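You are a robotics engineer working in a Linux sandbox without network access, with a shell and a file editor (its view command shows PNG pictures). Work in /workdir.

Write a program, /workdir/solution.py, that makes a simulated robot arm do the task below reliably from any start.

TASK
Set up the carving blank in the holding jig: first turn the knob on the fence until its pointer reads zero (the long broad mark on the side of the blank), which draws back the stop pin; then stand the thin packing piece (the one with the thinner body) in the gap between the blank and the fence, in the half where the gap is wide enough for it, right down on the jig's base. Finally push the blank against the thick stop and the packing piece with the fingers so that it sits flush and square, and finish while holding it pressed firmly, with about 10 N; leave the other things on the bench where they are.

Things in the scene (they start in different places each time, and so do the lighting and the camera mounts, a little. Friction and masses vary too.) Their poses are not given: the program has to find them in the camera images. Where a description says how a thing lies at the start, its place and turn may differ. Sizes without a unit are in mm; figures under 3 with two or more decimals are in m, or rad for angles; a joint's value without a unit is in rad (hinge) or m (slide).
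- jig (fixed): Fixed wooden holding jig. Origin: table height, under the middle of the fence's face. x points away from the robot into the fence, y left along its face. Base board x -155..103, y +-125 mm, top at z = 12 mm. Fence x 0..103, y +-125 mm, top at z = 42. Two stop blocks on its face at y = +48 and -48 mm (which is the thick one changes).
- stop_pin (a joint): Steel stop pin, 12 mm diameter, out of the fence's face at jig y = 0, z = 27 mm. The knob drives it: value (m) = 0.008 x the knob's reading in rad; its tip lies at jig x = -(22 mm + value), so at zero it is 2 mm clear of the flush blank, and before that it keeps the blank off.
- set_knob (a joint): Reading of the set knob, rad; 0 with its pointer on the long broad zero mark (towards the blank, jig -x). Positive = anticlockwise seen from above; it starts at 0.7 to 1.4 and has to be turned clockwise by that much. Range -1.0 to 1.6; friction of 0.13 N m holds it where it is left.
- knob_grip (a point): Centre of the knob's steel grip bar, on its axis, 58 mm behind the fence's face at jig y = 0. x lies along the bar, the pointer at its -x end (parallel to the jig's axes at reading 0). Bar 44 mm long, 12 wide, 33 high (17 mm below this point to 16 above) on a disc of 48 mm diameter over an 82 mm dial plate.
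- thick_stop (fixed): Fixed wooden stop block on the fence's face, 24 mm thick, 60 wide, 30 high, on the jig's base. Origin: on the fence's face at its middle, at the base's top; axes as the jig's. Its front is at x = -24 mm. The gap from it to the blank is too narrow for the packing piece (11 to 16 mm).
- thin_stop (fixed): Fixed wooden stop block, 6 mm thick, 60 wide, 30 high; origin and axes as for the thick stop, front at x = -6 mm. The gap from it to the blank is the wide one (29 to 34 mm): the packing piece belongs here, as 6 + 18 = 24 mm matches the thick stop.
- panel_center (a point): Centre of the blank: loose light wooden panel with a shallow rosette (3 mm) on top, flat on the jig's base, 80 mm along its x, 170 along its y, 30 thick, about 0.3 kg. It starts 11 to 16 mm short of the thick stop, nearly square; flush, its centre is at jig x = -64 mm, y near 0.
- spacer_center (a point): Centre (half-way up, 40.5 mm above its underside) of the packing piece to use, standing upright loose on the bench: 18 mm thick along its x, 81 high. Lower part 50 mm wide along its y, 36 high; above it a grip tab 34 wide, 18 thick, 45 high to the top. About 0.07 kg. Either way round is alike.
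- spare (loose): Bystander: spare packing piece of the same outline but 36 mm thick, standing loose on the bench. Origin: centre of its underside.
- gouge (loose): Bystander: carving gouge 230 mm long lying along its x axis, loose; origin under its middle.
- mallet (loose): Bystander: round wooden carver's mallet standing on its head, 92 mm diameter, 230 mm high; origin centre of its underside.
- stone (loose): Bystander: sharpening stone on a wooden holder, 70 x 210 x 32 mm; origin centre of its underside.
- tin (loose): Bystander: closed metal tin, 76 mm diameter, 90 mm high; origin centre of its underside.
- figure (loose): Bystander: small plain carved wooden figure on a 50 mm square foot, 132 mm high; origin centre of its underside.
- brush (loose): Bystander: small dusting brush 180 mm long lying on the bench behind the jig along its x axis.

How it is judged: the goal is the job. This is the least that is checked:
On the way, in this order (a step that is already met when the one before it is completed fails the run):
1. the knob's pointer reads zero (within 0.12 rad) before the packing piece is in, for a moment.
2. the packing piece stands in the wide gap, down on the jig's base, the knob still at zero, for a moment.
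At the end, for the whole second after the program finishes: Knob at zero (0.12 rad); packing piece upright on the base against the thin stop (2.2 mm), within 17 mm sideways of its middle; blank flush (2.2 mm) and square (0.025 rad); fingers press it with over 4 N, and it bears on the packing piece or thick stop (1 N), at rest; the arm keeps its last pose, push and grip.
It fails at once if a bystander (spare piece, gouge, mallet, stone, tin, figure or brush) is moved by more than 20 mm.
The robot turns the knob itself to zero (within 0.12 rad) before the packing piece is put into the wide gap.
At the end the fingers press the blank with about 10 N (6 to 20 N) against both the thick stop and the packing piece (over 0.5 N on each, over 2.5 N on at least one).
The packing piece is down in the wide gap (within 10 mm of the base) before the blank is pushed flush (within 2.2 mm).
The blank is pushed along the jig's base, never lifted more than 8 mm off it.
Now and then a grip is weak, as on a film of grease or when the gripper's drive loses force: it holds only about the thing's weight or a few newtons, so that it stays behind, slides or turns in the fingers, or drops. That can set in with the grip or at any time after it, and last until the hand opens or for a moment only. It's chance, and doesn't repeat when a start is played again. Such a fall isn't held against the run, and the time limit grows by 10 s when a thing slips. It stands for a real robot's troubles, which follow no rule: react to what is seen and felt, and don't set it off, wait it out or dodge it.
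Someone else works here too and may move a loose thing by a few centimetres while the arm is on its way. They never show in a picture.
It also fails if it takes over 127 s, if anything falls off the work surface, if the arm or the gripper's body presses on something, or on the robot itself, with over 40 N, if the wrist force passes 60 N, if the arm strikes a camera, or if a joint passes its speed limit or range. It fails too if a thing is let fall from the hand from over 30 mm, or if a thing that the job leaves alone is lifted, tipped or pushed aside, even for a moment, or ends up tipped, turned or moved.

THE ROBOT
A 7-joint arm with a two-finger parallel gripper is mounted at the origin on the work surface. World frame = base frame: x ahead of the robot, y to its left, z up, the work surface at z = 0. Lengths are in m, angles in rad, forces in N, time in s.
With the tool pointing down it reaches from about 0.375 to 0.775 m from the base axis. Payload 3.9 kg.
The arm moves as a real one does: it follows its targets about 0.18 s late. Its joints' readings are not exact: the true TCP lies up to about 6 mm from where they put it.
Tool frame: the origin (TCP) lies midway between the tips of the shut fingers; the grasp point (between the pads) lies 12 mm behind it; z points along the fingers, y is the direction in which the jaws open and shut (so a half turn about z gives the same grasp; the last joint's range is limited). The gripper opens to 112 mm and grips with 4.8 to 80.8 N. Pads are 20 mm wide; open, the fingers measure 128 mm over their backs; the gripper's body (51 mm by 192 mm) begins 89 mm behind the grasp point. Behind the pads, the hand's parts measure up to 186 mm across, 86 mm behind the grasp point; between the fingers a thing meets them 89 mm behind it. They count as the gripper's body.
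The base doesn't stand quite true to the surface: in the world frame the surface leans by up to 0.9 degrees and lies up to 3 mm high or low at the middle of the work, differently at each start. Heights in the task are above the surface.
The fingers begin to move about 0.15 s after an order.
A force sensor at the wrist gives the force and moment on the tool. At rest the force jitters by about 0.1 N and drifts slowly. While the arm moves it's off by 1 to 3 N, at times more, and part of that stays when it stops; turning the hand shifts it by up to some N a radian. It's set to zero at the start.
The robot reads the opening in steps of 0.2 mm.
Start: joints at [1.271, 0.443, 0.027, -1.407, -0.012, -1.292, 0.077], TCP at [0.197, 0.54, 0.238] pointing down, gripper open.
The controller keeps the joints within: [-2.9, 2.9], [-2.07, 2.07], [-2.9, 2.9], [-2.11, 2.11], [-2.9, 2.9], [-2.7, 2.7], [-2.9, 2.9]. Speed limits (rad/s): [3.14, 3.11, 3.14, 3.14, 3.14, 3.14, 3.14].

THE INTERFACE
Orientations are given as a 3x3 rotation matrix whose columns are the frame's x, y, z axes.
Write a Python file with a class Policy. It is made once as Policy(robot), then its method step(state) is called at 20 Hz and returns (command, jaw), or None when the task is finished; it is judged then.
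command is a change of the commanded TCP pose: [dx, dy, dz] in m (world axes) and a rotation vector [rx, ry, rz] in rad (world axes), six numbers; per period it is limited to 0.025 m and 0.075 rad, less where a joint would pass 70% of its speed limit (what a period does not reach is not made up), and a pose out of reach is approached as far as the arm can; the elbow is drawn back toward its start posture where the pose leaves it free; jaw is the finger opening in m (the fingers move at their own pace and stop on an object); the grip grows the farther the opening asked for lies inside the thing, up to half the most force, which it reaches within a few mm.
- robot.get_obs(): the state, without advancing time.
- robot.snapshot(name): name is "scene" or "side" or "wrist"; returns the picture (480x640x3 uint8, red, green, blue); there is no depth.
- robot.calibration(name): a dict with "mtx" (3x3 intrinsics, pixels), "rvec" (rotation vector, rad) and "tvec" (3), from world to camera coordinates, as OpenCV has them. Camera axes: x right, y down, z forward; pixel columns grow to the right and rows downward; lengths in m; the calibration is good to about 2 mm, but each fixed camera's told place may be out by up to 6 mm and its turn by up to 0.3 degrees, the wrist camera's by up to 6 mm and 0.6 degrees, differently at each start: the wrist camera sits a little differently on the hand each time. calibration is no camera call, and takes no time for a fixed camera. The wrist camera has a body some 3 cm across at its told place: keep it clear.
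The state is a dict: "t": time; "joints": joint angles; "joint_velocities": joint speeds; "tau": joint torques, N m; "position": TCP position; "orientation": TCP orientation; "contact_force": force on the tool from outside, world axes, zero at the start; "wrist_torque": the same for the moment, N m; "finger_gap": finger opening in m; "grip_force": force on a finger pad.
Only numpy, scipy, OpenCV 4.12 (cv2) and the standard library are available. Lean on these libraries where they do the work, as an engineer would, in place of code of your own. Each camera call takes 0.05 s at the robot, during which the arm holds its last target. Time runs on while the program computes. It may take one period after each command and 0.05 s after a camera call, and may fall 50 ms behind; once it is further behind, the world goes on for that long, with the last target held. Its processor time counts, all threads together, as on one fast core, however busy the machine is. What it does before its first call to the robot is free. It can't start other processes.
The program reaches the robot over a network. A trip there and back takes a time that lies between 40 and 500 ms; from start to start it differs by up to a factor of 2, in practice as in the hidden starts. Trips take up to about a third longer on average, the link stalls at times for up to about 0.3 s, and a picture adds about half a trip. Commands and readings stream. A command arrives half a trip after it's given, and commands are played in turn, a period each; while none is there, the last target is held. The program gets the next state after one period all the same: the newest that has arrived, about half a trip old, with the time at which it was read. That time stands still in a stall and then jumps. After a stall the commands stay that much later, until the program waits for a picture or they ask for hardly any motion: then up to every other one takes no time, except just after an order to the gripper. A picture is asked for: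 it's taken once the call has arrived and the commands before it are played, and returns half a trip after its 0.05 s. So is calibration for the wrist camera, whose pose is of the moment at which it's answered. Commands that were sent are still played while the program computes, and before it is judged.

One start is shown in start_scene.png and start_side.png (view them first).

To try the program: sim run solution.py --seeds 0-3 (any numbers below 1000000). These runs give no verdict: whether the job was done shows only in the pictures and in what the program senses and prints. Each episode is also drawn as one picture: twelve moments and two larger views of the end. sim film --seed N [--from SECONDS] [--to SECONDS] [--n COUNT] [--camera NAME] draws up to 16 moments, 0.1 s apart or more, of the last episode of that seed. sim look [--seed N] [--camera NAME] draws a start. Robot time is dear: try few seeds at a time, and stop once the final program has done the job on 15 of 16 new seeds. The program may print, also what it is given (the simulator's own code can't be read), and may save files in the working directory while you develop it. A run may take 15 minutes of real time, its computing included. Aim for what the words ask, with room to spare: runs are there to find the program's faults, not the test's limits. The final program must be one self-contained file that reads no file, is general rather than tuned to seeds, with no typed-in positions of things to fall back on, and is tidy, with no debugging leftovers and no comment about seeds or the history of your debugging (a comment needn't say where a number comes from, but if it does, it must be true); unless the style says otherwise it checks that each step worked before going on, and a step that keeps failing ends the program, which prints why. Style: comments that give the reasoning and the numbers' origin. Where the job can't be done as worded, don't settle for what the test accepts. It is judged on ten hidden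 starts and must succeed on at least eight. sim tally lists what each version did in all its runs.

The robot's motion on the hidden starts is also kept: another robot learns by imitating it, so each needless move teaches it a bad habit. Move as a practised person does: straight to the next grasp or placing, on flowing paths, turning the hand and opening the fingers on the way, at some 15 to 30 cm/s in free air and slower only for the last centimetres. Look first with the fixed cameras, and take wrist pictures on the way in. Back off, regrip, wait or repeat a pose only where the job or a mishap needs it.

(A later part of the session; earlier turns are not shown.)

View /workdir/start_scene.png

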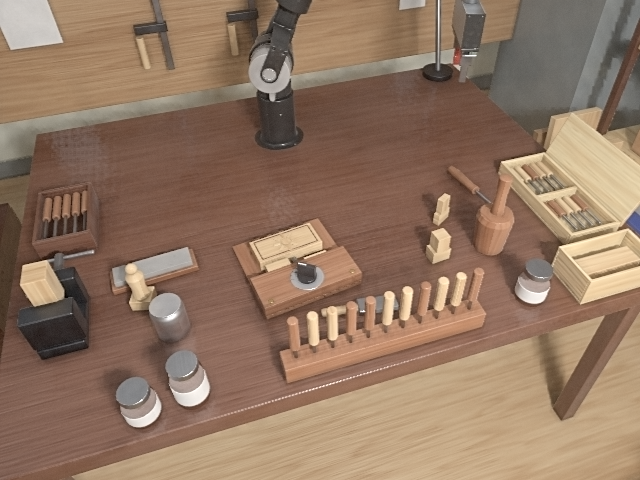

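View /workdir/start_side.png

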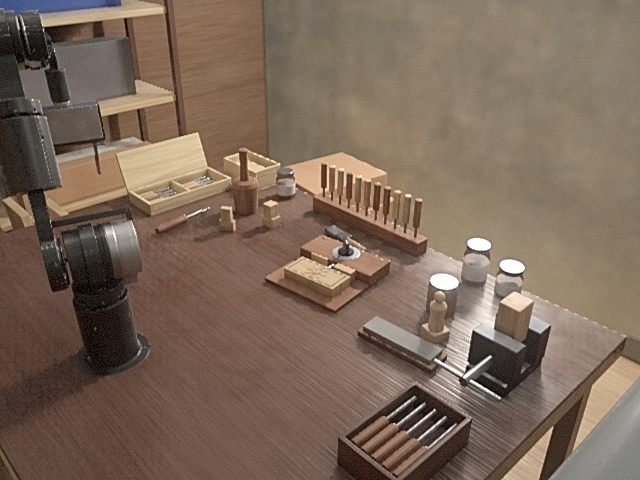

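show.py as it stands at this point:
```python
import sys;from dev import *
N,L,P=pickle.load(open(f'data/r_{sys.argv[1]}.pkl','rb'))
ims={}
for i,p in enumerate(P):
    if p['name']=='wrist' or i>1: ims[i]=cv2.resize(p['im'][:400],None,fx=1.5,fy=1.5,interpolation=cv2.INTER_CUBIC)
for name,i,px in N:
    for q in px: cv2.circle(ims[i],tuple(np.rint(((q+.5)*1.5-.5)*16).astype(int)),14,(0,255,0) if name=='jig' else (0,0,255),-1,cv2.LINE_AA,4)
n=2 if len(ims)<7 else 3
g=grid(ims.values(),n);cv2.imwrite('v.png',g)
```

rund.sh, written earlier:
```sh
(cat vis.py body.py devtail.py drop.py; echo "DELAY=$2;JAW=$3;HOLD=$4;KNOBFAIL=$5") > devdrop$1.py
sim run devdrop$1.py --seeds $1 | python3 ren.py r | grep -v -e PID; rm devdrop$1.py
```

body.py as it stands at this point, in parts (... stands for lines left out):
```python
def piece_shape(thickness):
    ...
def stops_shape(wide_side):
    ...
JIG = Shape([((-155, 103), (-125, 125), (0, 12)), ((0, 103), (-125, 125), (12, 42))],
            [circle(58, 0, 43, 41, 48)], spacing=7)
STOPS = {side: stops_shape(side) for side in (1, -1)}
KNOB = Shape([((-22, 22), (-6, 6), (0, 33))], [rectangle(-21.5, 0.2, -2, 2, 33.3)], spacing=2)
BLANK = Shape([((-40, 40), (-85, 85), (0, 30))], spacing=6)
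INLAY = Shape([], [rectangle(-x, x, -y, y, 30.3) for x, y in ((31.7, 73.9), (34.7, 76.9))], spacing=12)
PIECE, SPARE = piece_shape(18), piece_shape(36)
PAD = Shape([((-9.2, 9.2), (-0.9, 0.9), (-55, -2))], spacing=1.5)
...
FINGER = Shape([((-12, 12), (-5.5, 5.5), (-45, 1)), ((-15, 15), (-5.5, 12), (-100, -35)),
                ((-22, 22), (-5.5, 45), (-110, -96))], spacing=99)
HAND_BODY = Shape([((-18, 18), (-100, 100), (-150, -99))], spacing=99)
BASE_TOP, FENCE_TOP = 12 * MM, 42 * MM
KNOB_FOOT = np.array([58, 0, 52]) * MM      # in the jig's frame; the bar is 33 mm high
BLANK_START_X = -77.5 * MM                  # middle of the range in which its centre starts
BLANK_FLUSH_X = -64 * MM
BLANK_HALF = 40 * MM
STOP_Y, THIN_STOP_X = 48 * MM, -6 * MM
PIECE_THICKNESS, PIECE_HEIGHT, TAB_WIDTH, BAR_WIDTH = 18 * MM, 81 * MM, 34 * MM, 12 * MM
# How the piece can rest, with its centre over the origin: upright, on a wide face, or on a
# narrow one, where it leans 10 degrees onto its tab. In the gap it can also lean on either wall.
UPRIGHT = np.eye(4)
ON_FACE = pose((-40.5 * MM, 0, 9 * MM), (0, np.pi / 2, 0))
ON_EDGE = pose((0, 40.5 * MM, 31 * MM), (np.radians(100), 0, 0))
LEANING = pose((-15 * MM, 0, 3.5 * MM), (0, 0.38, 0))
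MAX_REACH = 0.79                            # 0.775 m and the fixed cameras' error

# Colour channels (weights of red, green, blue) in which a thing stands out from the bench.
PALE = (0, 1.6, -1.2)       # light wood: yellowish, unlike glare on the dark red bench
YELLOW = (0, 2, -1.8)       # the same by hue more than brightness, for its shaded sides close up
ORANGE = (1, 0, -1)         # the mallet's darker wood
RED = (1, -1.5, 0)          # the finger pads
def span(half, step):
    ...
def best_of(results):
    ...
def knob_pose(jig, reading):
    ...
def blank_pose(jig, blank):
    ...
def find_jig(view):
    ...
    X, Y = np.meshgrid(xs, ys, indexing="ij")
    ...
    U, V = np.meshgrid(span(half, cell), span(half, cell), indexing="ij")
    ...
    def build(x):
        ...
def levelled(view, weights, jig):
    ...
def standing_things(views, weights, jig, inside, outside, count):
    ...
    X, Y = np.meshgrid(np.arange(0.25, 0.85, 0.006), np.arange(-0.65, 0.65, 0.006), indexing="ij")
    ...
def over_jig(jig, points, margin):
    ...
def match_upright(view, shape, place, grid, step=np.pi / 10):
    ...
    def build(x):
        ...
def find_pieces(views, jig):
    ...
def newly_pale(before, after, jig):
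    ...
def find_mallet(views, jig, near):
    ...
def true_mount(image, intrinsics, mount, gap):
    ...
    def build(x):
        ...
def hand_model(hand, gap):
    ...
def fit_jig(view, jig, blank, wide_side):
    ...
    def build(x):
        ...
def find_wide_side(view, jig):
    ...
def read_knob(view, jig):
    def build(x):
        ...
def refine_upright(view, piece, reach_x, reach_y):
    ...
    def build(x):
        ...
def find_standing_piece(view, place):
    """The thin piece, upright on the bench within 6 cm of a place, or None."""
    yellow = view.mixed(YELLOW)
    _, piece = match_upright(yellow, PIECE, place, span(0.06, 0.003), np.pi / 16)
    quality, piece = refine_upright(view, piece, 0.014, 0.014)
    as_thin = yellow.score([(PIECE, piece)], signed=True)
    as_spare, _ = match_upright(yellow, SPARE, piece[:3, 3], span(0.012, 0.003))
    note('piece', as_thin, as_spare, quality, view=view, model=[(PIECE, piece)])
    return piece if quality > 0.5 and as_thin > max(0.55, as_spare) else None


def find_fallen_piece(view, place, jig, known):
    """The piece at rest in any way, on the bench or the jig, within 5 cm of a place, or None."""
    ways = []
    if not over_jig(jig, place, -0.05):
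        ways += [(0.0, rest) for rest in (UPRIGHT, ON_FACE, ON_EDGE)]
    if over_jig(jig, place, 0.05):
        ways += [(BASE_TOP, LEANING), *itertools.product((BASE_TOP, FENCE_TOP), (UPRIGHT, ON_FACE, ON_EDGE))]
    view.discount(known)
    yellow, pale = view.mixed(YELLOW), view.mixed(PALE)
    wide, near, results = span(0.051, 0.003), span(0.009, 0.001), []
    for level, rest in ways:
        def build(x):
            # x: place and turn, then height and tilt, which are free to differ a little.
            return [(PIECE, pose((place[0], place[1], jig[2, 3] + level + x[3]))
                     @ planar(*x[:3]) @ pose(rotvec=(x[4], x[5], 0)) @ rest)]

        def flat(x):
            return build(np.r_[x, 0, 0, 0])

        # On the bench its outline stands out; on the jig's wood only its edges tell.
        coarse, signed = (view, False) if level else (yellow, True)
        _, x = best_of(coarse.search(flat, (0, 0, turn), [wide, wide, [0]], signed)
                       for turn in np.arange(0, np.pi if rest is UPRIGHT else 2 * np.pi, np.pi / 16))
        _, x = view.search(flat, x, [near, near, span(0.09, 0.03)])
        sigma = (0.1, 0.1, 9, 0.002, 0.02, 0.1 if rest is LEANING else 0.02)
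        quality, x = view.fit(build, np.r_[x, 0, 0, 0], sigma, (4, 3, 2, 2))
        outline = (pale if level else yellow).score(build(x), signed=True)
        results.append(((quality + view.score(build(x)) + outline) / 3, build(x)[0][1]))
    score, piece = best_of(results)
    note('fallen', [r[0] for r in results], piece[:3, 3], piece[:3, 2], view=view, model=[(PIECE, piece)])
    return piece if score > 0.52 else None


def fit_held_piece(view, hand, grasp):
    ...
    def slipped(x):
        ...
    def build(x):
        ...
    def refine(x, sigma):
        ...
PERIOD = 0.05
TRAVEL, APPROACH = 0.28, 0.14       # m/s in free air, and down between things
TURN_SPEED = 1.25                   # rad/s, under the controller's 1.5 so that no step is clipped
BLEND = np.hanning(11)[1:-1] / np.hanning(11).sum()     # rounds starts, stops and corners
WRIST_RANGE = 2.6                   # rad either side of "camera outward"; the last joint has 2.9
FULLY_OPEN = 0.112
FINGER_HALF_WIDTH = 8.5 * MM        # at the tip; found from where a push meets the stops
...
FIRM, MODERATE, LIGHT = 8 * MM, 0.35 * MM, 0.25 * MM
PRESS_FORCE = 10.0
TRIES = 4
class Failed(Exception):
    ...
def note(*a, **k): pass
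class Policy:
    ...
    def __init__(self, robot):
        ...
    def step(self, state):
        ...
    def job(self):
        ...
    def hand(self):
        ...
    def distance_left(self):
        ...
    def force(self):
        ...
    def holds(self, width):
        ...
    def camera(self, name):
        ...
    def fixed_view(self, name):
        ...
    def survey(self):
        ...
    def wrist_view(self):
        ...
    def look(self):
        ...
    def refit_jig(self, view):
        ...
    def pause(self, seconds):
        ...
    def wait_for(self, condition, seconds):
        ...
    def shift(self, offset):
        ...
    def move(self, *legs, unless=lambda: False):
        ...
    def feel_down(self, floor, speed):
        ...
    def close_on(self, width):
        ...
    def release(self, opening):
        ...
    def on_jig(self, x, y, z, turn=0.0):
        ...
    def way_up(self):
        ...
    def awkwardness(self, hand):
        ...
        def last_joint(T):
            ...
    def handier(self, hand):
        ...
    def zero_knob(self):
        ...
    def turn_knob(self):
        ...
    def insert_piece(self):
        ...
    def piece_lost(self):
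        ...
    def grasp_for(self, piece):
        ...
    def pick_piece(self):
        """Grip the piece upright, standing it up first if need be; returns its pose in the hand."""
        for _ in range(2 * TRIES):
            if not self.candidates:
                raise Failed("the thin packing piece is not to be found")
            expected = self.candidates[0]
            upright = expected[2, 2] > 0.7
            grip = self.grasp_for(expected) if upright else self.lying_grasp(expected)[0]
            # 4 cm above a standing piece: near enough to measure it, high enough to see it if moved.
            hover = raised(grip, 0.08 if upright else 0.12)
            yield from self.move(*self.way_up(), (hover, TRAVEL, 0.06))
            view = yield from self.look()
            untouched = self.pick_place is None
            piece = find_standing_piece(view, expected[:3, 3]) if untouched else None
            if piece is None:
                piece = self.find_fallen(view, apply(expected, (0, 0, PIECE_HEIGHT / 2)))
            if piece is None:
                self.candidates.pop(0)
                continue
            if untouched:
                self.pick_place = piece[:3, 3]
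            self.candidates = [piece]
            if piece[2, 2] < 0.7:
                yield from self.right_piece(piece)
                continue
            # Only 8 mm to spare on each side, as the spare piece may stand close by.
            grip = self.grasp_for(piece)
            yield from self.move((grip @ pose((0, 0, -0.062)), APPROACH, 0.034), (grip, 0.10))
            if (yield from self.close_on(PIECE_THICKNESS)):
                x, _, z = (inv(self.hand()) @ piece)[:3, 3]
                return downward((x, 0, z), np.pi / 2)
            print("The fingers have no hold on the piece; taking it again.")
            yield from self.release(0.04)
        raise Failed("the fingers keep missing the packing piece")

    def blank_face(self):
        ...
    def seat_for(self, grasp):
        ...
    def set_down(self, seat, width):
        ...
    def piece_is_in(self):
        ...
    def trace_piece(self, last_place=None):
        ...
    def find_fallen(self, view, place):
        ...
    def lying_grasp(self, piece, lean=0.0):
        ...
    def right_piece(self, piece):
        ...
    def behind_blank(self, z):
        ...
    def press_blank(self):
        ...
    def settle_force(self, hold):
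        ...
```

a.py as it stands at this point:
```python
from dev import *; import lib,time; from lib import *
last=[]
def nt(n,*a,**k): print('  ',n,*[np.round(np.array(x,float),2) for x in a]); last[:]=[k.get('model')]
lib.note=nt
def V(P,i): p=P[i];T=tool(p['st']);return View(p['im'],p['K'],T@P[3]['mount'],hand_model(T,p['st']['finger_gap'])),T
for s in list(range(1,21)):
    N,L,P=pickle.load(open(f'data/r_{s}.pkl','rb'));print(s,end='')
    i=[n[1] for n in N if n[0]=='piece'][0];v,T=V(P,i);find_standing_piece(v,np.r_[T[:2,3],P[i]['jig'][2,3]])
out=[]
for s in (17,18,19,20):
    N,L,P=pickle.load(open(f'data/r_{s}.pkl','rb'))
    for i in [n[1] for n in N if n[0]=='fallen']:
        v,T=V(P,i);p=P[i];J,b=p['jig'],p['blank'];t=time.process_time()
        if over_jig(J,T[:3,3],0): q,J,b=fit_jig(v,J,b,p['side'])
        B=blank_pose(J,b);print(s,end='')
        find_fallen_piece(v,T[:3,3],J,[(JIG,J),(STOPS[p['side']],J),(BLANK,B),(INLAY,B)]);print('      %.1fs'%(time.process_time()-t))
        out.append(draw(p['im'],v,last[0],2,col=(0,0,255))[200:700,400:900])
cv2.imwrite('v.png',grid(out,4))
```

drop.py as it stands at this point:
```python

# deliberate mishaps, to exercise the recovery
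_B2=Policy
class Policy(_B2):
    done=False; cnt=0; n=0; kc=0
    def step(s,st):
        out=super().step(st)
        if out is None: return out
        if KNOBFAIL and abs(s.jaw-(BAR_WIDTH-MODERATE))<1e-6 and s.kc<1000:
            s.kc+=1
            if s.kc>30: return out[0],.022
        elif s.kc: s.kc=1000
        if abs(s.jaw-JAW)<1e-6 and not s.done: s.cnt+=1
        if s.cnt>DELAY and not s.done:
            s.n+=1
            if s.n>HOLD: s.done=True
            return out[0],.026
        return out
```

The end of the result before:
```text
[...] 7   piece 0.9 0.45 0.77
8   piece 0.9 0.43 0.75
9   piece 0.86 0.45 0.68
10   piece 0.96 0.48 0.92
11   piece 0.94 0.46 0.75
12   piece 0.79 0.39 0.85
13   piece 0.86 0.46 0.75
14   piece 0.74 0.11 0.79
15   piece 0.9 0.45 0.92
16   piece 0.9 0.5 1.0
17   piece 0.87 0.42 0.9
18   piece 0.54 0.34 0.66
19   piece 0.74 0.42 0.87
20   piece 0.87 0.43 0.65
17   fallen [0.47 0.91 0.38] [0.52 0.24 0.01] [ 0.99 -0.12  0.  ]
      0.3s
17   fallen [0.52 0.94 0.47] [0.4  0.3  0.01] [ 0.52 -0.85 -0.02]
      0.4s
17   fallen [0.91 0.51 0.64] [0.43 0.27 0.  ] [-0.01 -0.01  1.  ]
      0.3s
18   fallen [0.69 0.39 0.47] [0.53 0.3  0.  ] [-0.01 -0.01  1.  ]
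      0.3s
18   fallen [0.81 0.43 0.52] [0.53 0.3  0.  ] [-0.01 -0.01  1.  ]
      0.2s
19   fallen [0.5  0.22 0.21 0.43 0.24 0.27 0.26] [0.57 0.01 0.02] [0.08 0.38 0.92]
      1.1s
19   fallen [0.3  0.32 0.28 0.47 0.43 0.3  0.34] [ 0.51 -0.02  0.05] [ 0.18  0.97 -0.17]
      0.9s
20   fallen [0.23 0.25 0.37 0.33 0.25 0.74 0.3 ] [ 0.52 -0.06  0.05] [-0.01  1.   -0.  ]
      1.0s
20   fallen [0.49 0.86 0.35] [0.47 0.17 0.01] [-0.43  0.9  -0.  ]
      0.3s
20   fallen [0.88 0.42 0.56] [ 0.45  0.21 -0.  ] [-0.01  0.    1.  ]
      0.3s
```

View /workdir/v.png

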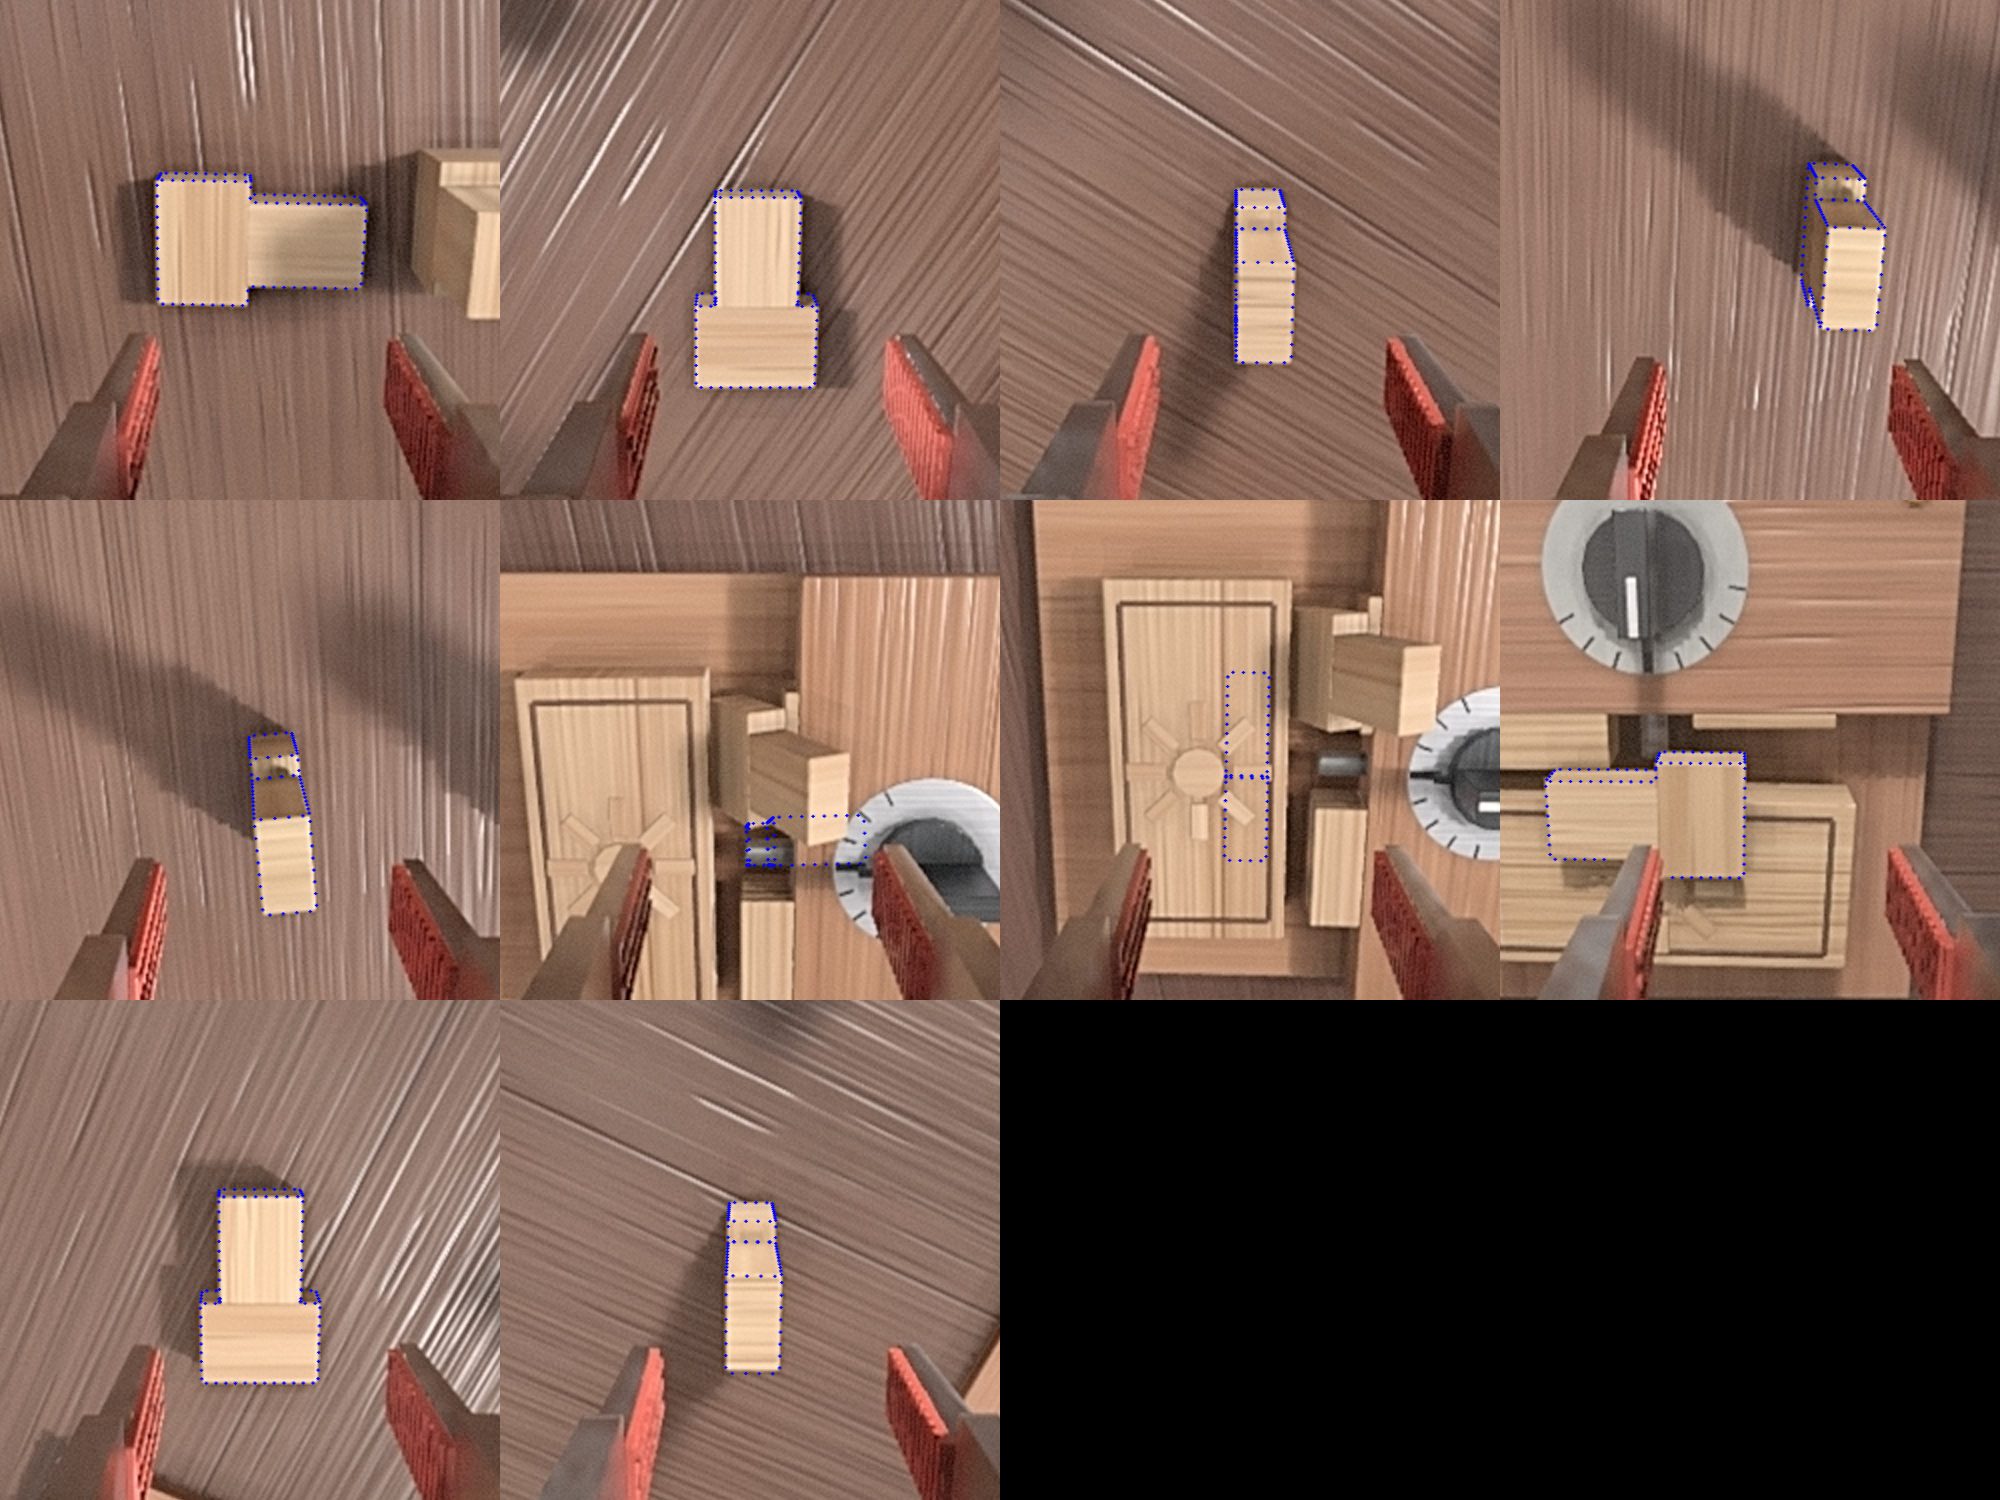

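```bash
cd /workdir; python3 - <<'E'
s=open('body.py').read()
def rep(a,b):
    global s
    assert a in s,a
    s=s.replace(a,b)
rep("LEANING = pose((-15 * MM, 0, 3.5 * MM), (0, 0.38, 0))","LEANING = [pose((-40.5 * MM * np.sin(a), 0, 9 * MM * np.sin(a)), (0, a, 0)) for a in (0.3, 0.4, 0.5)]")
rep("""    ways = []
    if not over_jig(jig, place, -0.05):
        ways += [(0.0, rest) for rest in (UPRIGHT, ON_FACE, ON_EDGE)]
    if over_jig(jig, place, 0.05):
        ways += [(BASE_TOP, LEANING), *itertools.product((BASE_TOP, FENCE_TOP), (UPRIGHT, ON_FACE, ON_EDGE))]
""","""    any_turn = np.arange(0, 2 * np.pi, np.pi / 16)
    along_gap = yaw_of(jig) + np.r_[span(0.1, 0.1), np.pi + span(0.1, 0.1)]
    free = [(UPRIGHT, any_turn[:16]), (ON_FACE, any_turn), (ON_EDGE, any_turn)]
    ways = []       # the height of what it rests on, how it rests, and the turns to try
    if not over_jig(jig, place, -0.05):
        ways += [(0.0, *way) for way in free]
    if over_jig(jig, place, 0.05):
        ways += [(level, *way) for level in (BASE_TOP, FENCE_TOP) for way in free]
        ways += [(BASE_TOP, rest, along_gap) for rest in LEANING]
""")
rep("for level, rest in ways:","for level, rest, turns in ways:")
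rep("""signed)
                       for turn in np.arange(0, np.pi if rest is UPRIGHT else 2 * np.pi, np.pi / 16))""","signed) for turn in turns)")
rep("""        sigma = (0.1, 0.1, 9, 0.002, 0.02, 0.1 if rest is LEANING else 0.02)
        quality, x = view.fit(build, np.r_[x, 0, 0, 0], sigma, (4, 3, 2, 2))""","""        quality, x = view.fit(build, np.r_[x, 0, 0, 0], (0.1, 0.1, 9, 0.002, 0.02, 0.03), (4, 3, 2, 2))""")
rep("score > 0.52","score > 0.56");rep("max(0.55, as_spare)","max(0.4, as_spare)")
open('body.py','w').write(s)
E
cat vis.py body.py > lib.py; sed -i 's/list(range(1,21))/[]/' a.py; OMP_NUM_THREADS=1 python3 a.py | grep -v 's$'
```

View /workdir/v.png

```text
17   fallen [0.47 0.91 0.38] [0.52 0.24 0.01] [ 0.99 -0.12  0.  ]
17   fallen [0.51 0.94 0.47] [0.4  0.3  0.01] [ 0.52 -0.85 -0.03]
17   fallen [0.91 0.51 0.64] [0.43 0.27 0.  ] [-0.01 -0.01  1.  ]
18   fallen [0.68 0.38 0.48] [0.53 0.3  0.  ] [-0.02 -0.01  1.  ]
18   fallen [0.81 0.43 0.44] [0.53 0.3  0.  ] [-0.01 -0.01  1.  ]
19   fallen [0.23 0.21 0.44 0.31 0.27 0.26 0.22 0.54 0.53] [0.55 0.06 0.02] [ 0.41 -0.07  0.91]
19   fallen [0.32 0.27 0.47 0.42 0.32 0.34 0.41 0.48 0.48] [0.55 0.06 0.02] [ 0.44 -0.09  0.89]
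20   fallen [0.25 0.36 0.33 0.23 0.74 0.3  0.33 0.32 0.29] [ 0.52 -0.06  0.05] [-0.01  1.   -0.  ]
20   fallen [0.48 0.86 0.36] [0.47 0.17 0.01] [-0.43  0.9  -0.01]
20   fallen [0.88 0.42 0.56] [ 0.45  0.21 -0.  ] [-0.01  0.    1.  ]
```

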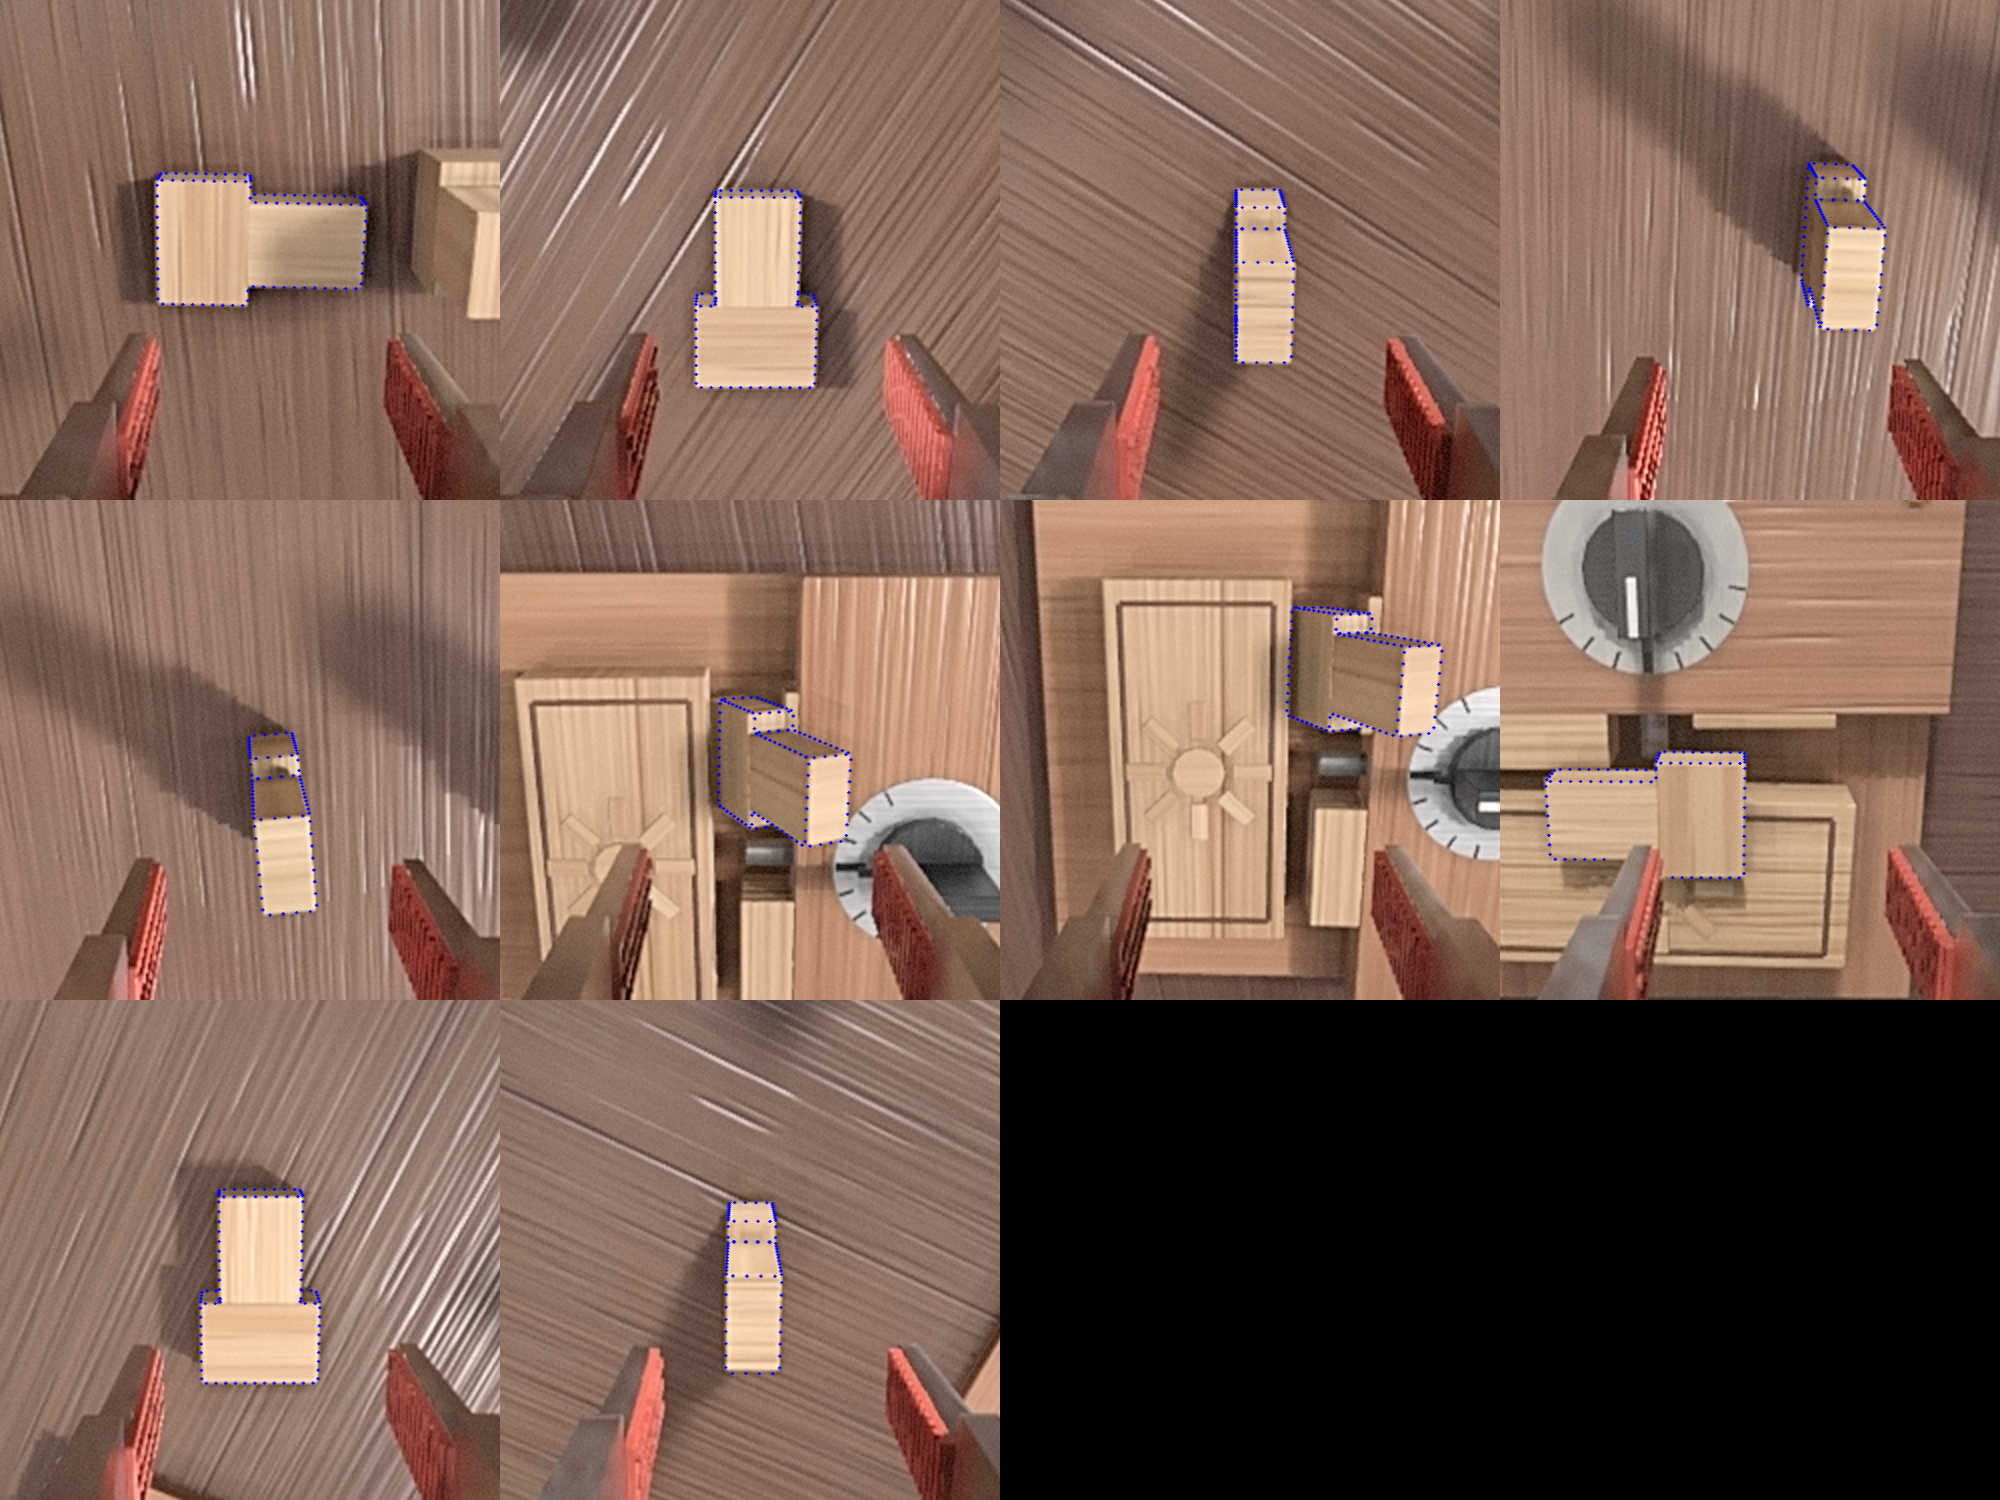

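```bash
cd /workdir; sed -i 's/score > 0.56/score > 0.5/; s/self.candidates = \[piece\]/self.candidates[0] = piece/' body.py; bash rund.sh 19 26 0.010 5 0; sed -i 's/return out\[0\],.026/return out[0],(.026 if HOLD>2 else .0183)/' drop.py; bash rund.sh 21 15 0.010 1 0; python3 show.py 21
```

```text
seed 19: ran (42.26 s, 1.7 s of it while the program computed)
  peaks (forces smoothed over 0.04 s; joint_speed as a share of its limit): {'wrist_N': 29.71, 'joint_speed': 0.36}
  printed:
    0.0 survey 0.8484 [0.559  0.0084 0.    ] -0.1719 1.11 [0.4737 0.2735 0.    ] [0.646 0.448 0.   ]
    5.9 jig 0.8889 [0.0133 0.0011 0.0007] [-0.0782 -0.0011  0.0117]
    5.9 knob 0.8101 1.144 1.
    9.6 turned 0.0119 15.3321 [-0.0339  4.5302  6.4399]
    13.7 piece 0.7242 0.4025 0.8488
    The piece slipped from the fingers; looking for it.
    18.9 trace [0.5593 0.0612 0.1333] [0.4855 0.274  0.0014]
    20.9 jig 0.7615 [-0.001   0.0004  0.0007] [-0.0779 -0.0011  0.015 ]
    20.9 fallen [0.3628 0.1998 0.2425 0.2636 0.2319 0.4574 0.4213 0.5506 0.5485] [0.5473 0.052  0.0181] [ 0.4615 -0.0967  0.8819]
    26.7 held 0.7741 [-0.0013  0.0013 -0.0053]
    26.7 jig 0.8429 [-0.0003 -0.0003 -0.0004] [-0.08   -0.001   0.0258]
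    26.7 knob 0.741 -0.0094
    28.9 seated [0.0001 0.0001 0.0009] [-1.2302 -0.2966  5.9249] 9.5688
    32.2 jig 0.7815 [-0.0006 -0.0004  0.0009] [-0.0797 -0.001   0.024 ]
    32.2 ingap 0.6303 [0.0019 0.0018 0.001 ] 0.5233
    36.7 pressed [-11.4977   2.2164   5.6799] -0.0014
    37.3 jig 0.6143 [-0.0002 -0.0017  0.0003] [-0.0644 -0.0007  0.0022]
    Done: knob at -0.009 rad, blank 0.4 mm from flush and 0.002 rad from square, pressed with 8.8 N (2.4 N downward).
    39.3 after [-8.8489  2.0657  2.7283]
seed 19 drawn, picture: /workdir/pics/film_44_19.png
1 run
seed 21: ran (35.43 s, 1.06 s of it while the program computed)
  peaks (forces smoothed over 0.04 s; joint_speed as a share of its limit): {'wrist_N': 31.52, 'joint_speed': 0.39}
  printed:
    0.0 survey 0.6923 [ 0.5979 -0.0175  0.    ] -0.1656 1.17 [0.4897 0.2163 0.    ] [0.706 0.43  0.   ]
    6.2 jig 0.92 [ 0.0122 -0.0006  0.002 ] [-0.0777  0.0059  0.0152]
    6.2 knob 0.7342 1.1923 -1.
    10.0 turned 0.0119 14.1948 [-1.8007  4.0101  9.1043]
    13.8 piece 0.8338 0.3666 0.9643
    19.0 held 0.6241 [-0.0007 -0.0025 -0.0072]
    19.0 jig 0.8694 [0.0004 0.0009 0.0009] [-0.0772  0.0058  0.0185]
    19.0 knob 0.7785 0.0002
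    21.2 seated [0.0004 0.0003 0.0029] [-0.7054  1.4996  7.1632] 9.4429
    24.9 jig 0.7868 [-0.0025 -0.0024 -0.0003] [-0.0776  0.0059  0.015 ]
    24.9 ingap 0.8403 [0.0023 0.     0.0007] 0.5968
    30.3 pressed [-9.0791  1.8533  4.3293] -0.0017
    31.1 jig 0.695 [-0.0005  0.002   0.0007] [-0.0639  0.0055  0.0015]
    Done: knob at 0.000 rad, blank -0.1 mm from flush and 0.001 rad from square, pressed with 9.6 N (3.6 N downward).
    32.4 after [-9.257   2.0645  3.5513]
seed 21 drawn, picture: /workdir/pics/film_45_21.png
1 run
```

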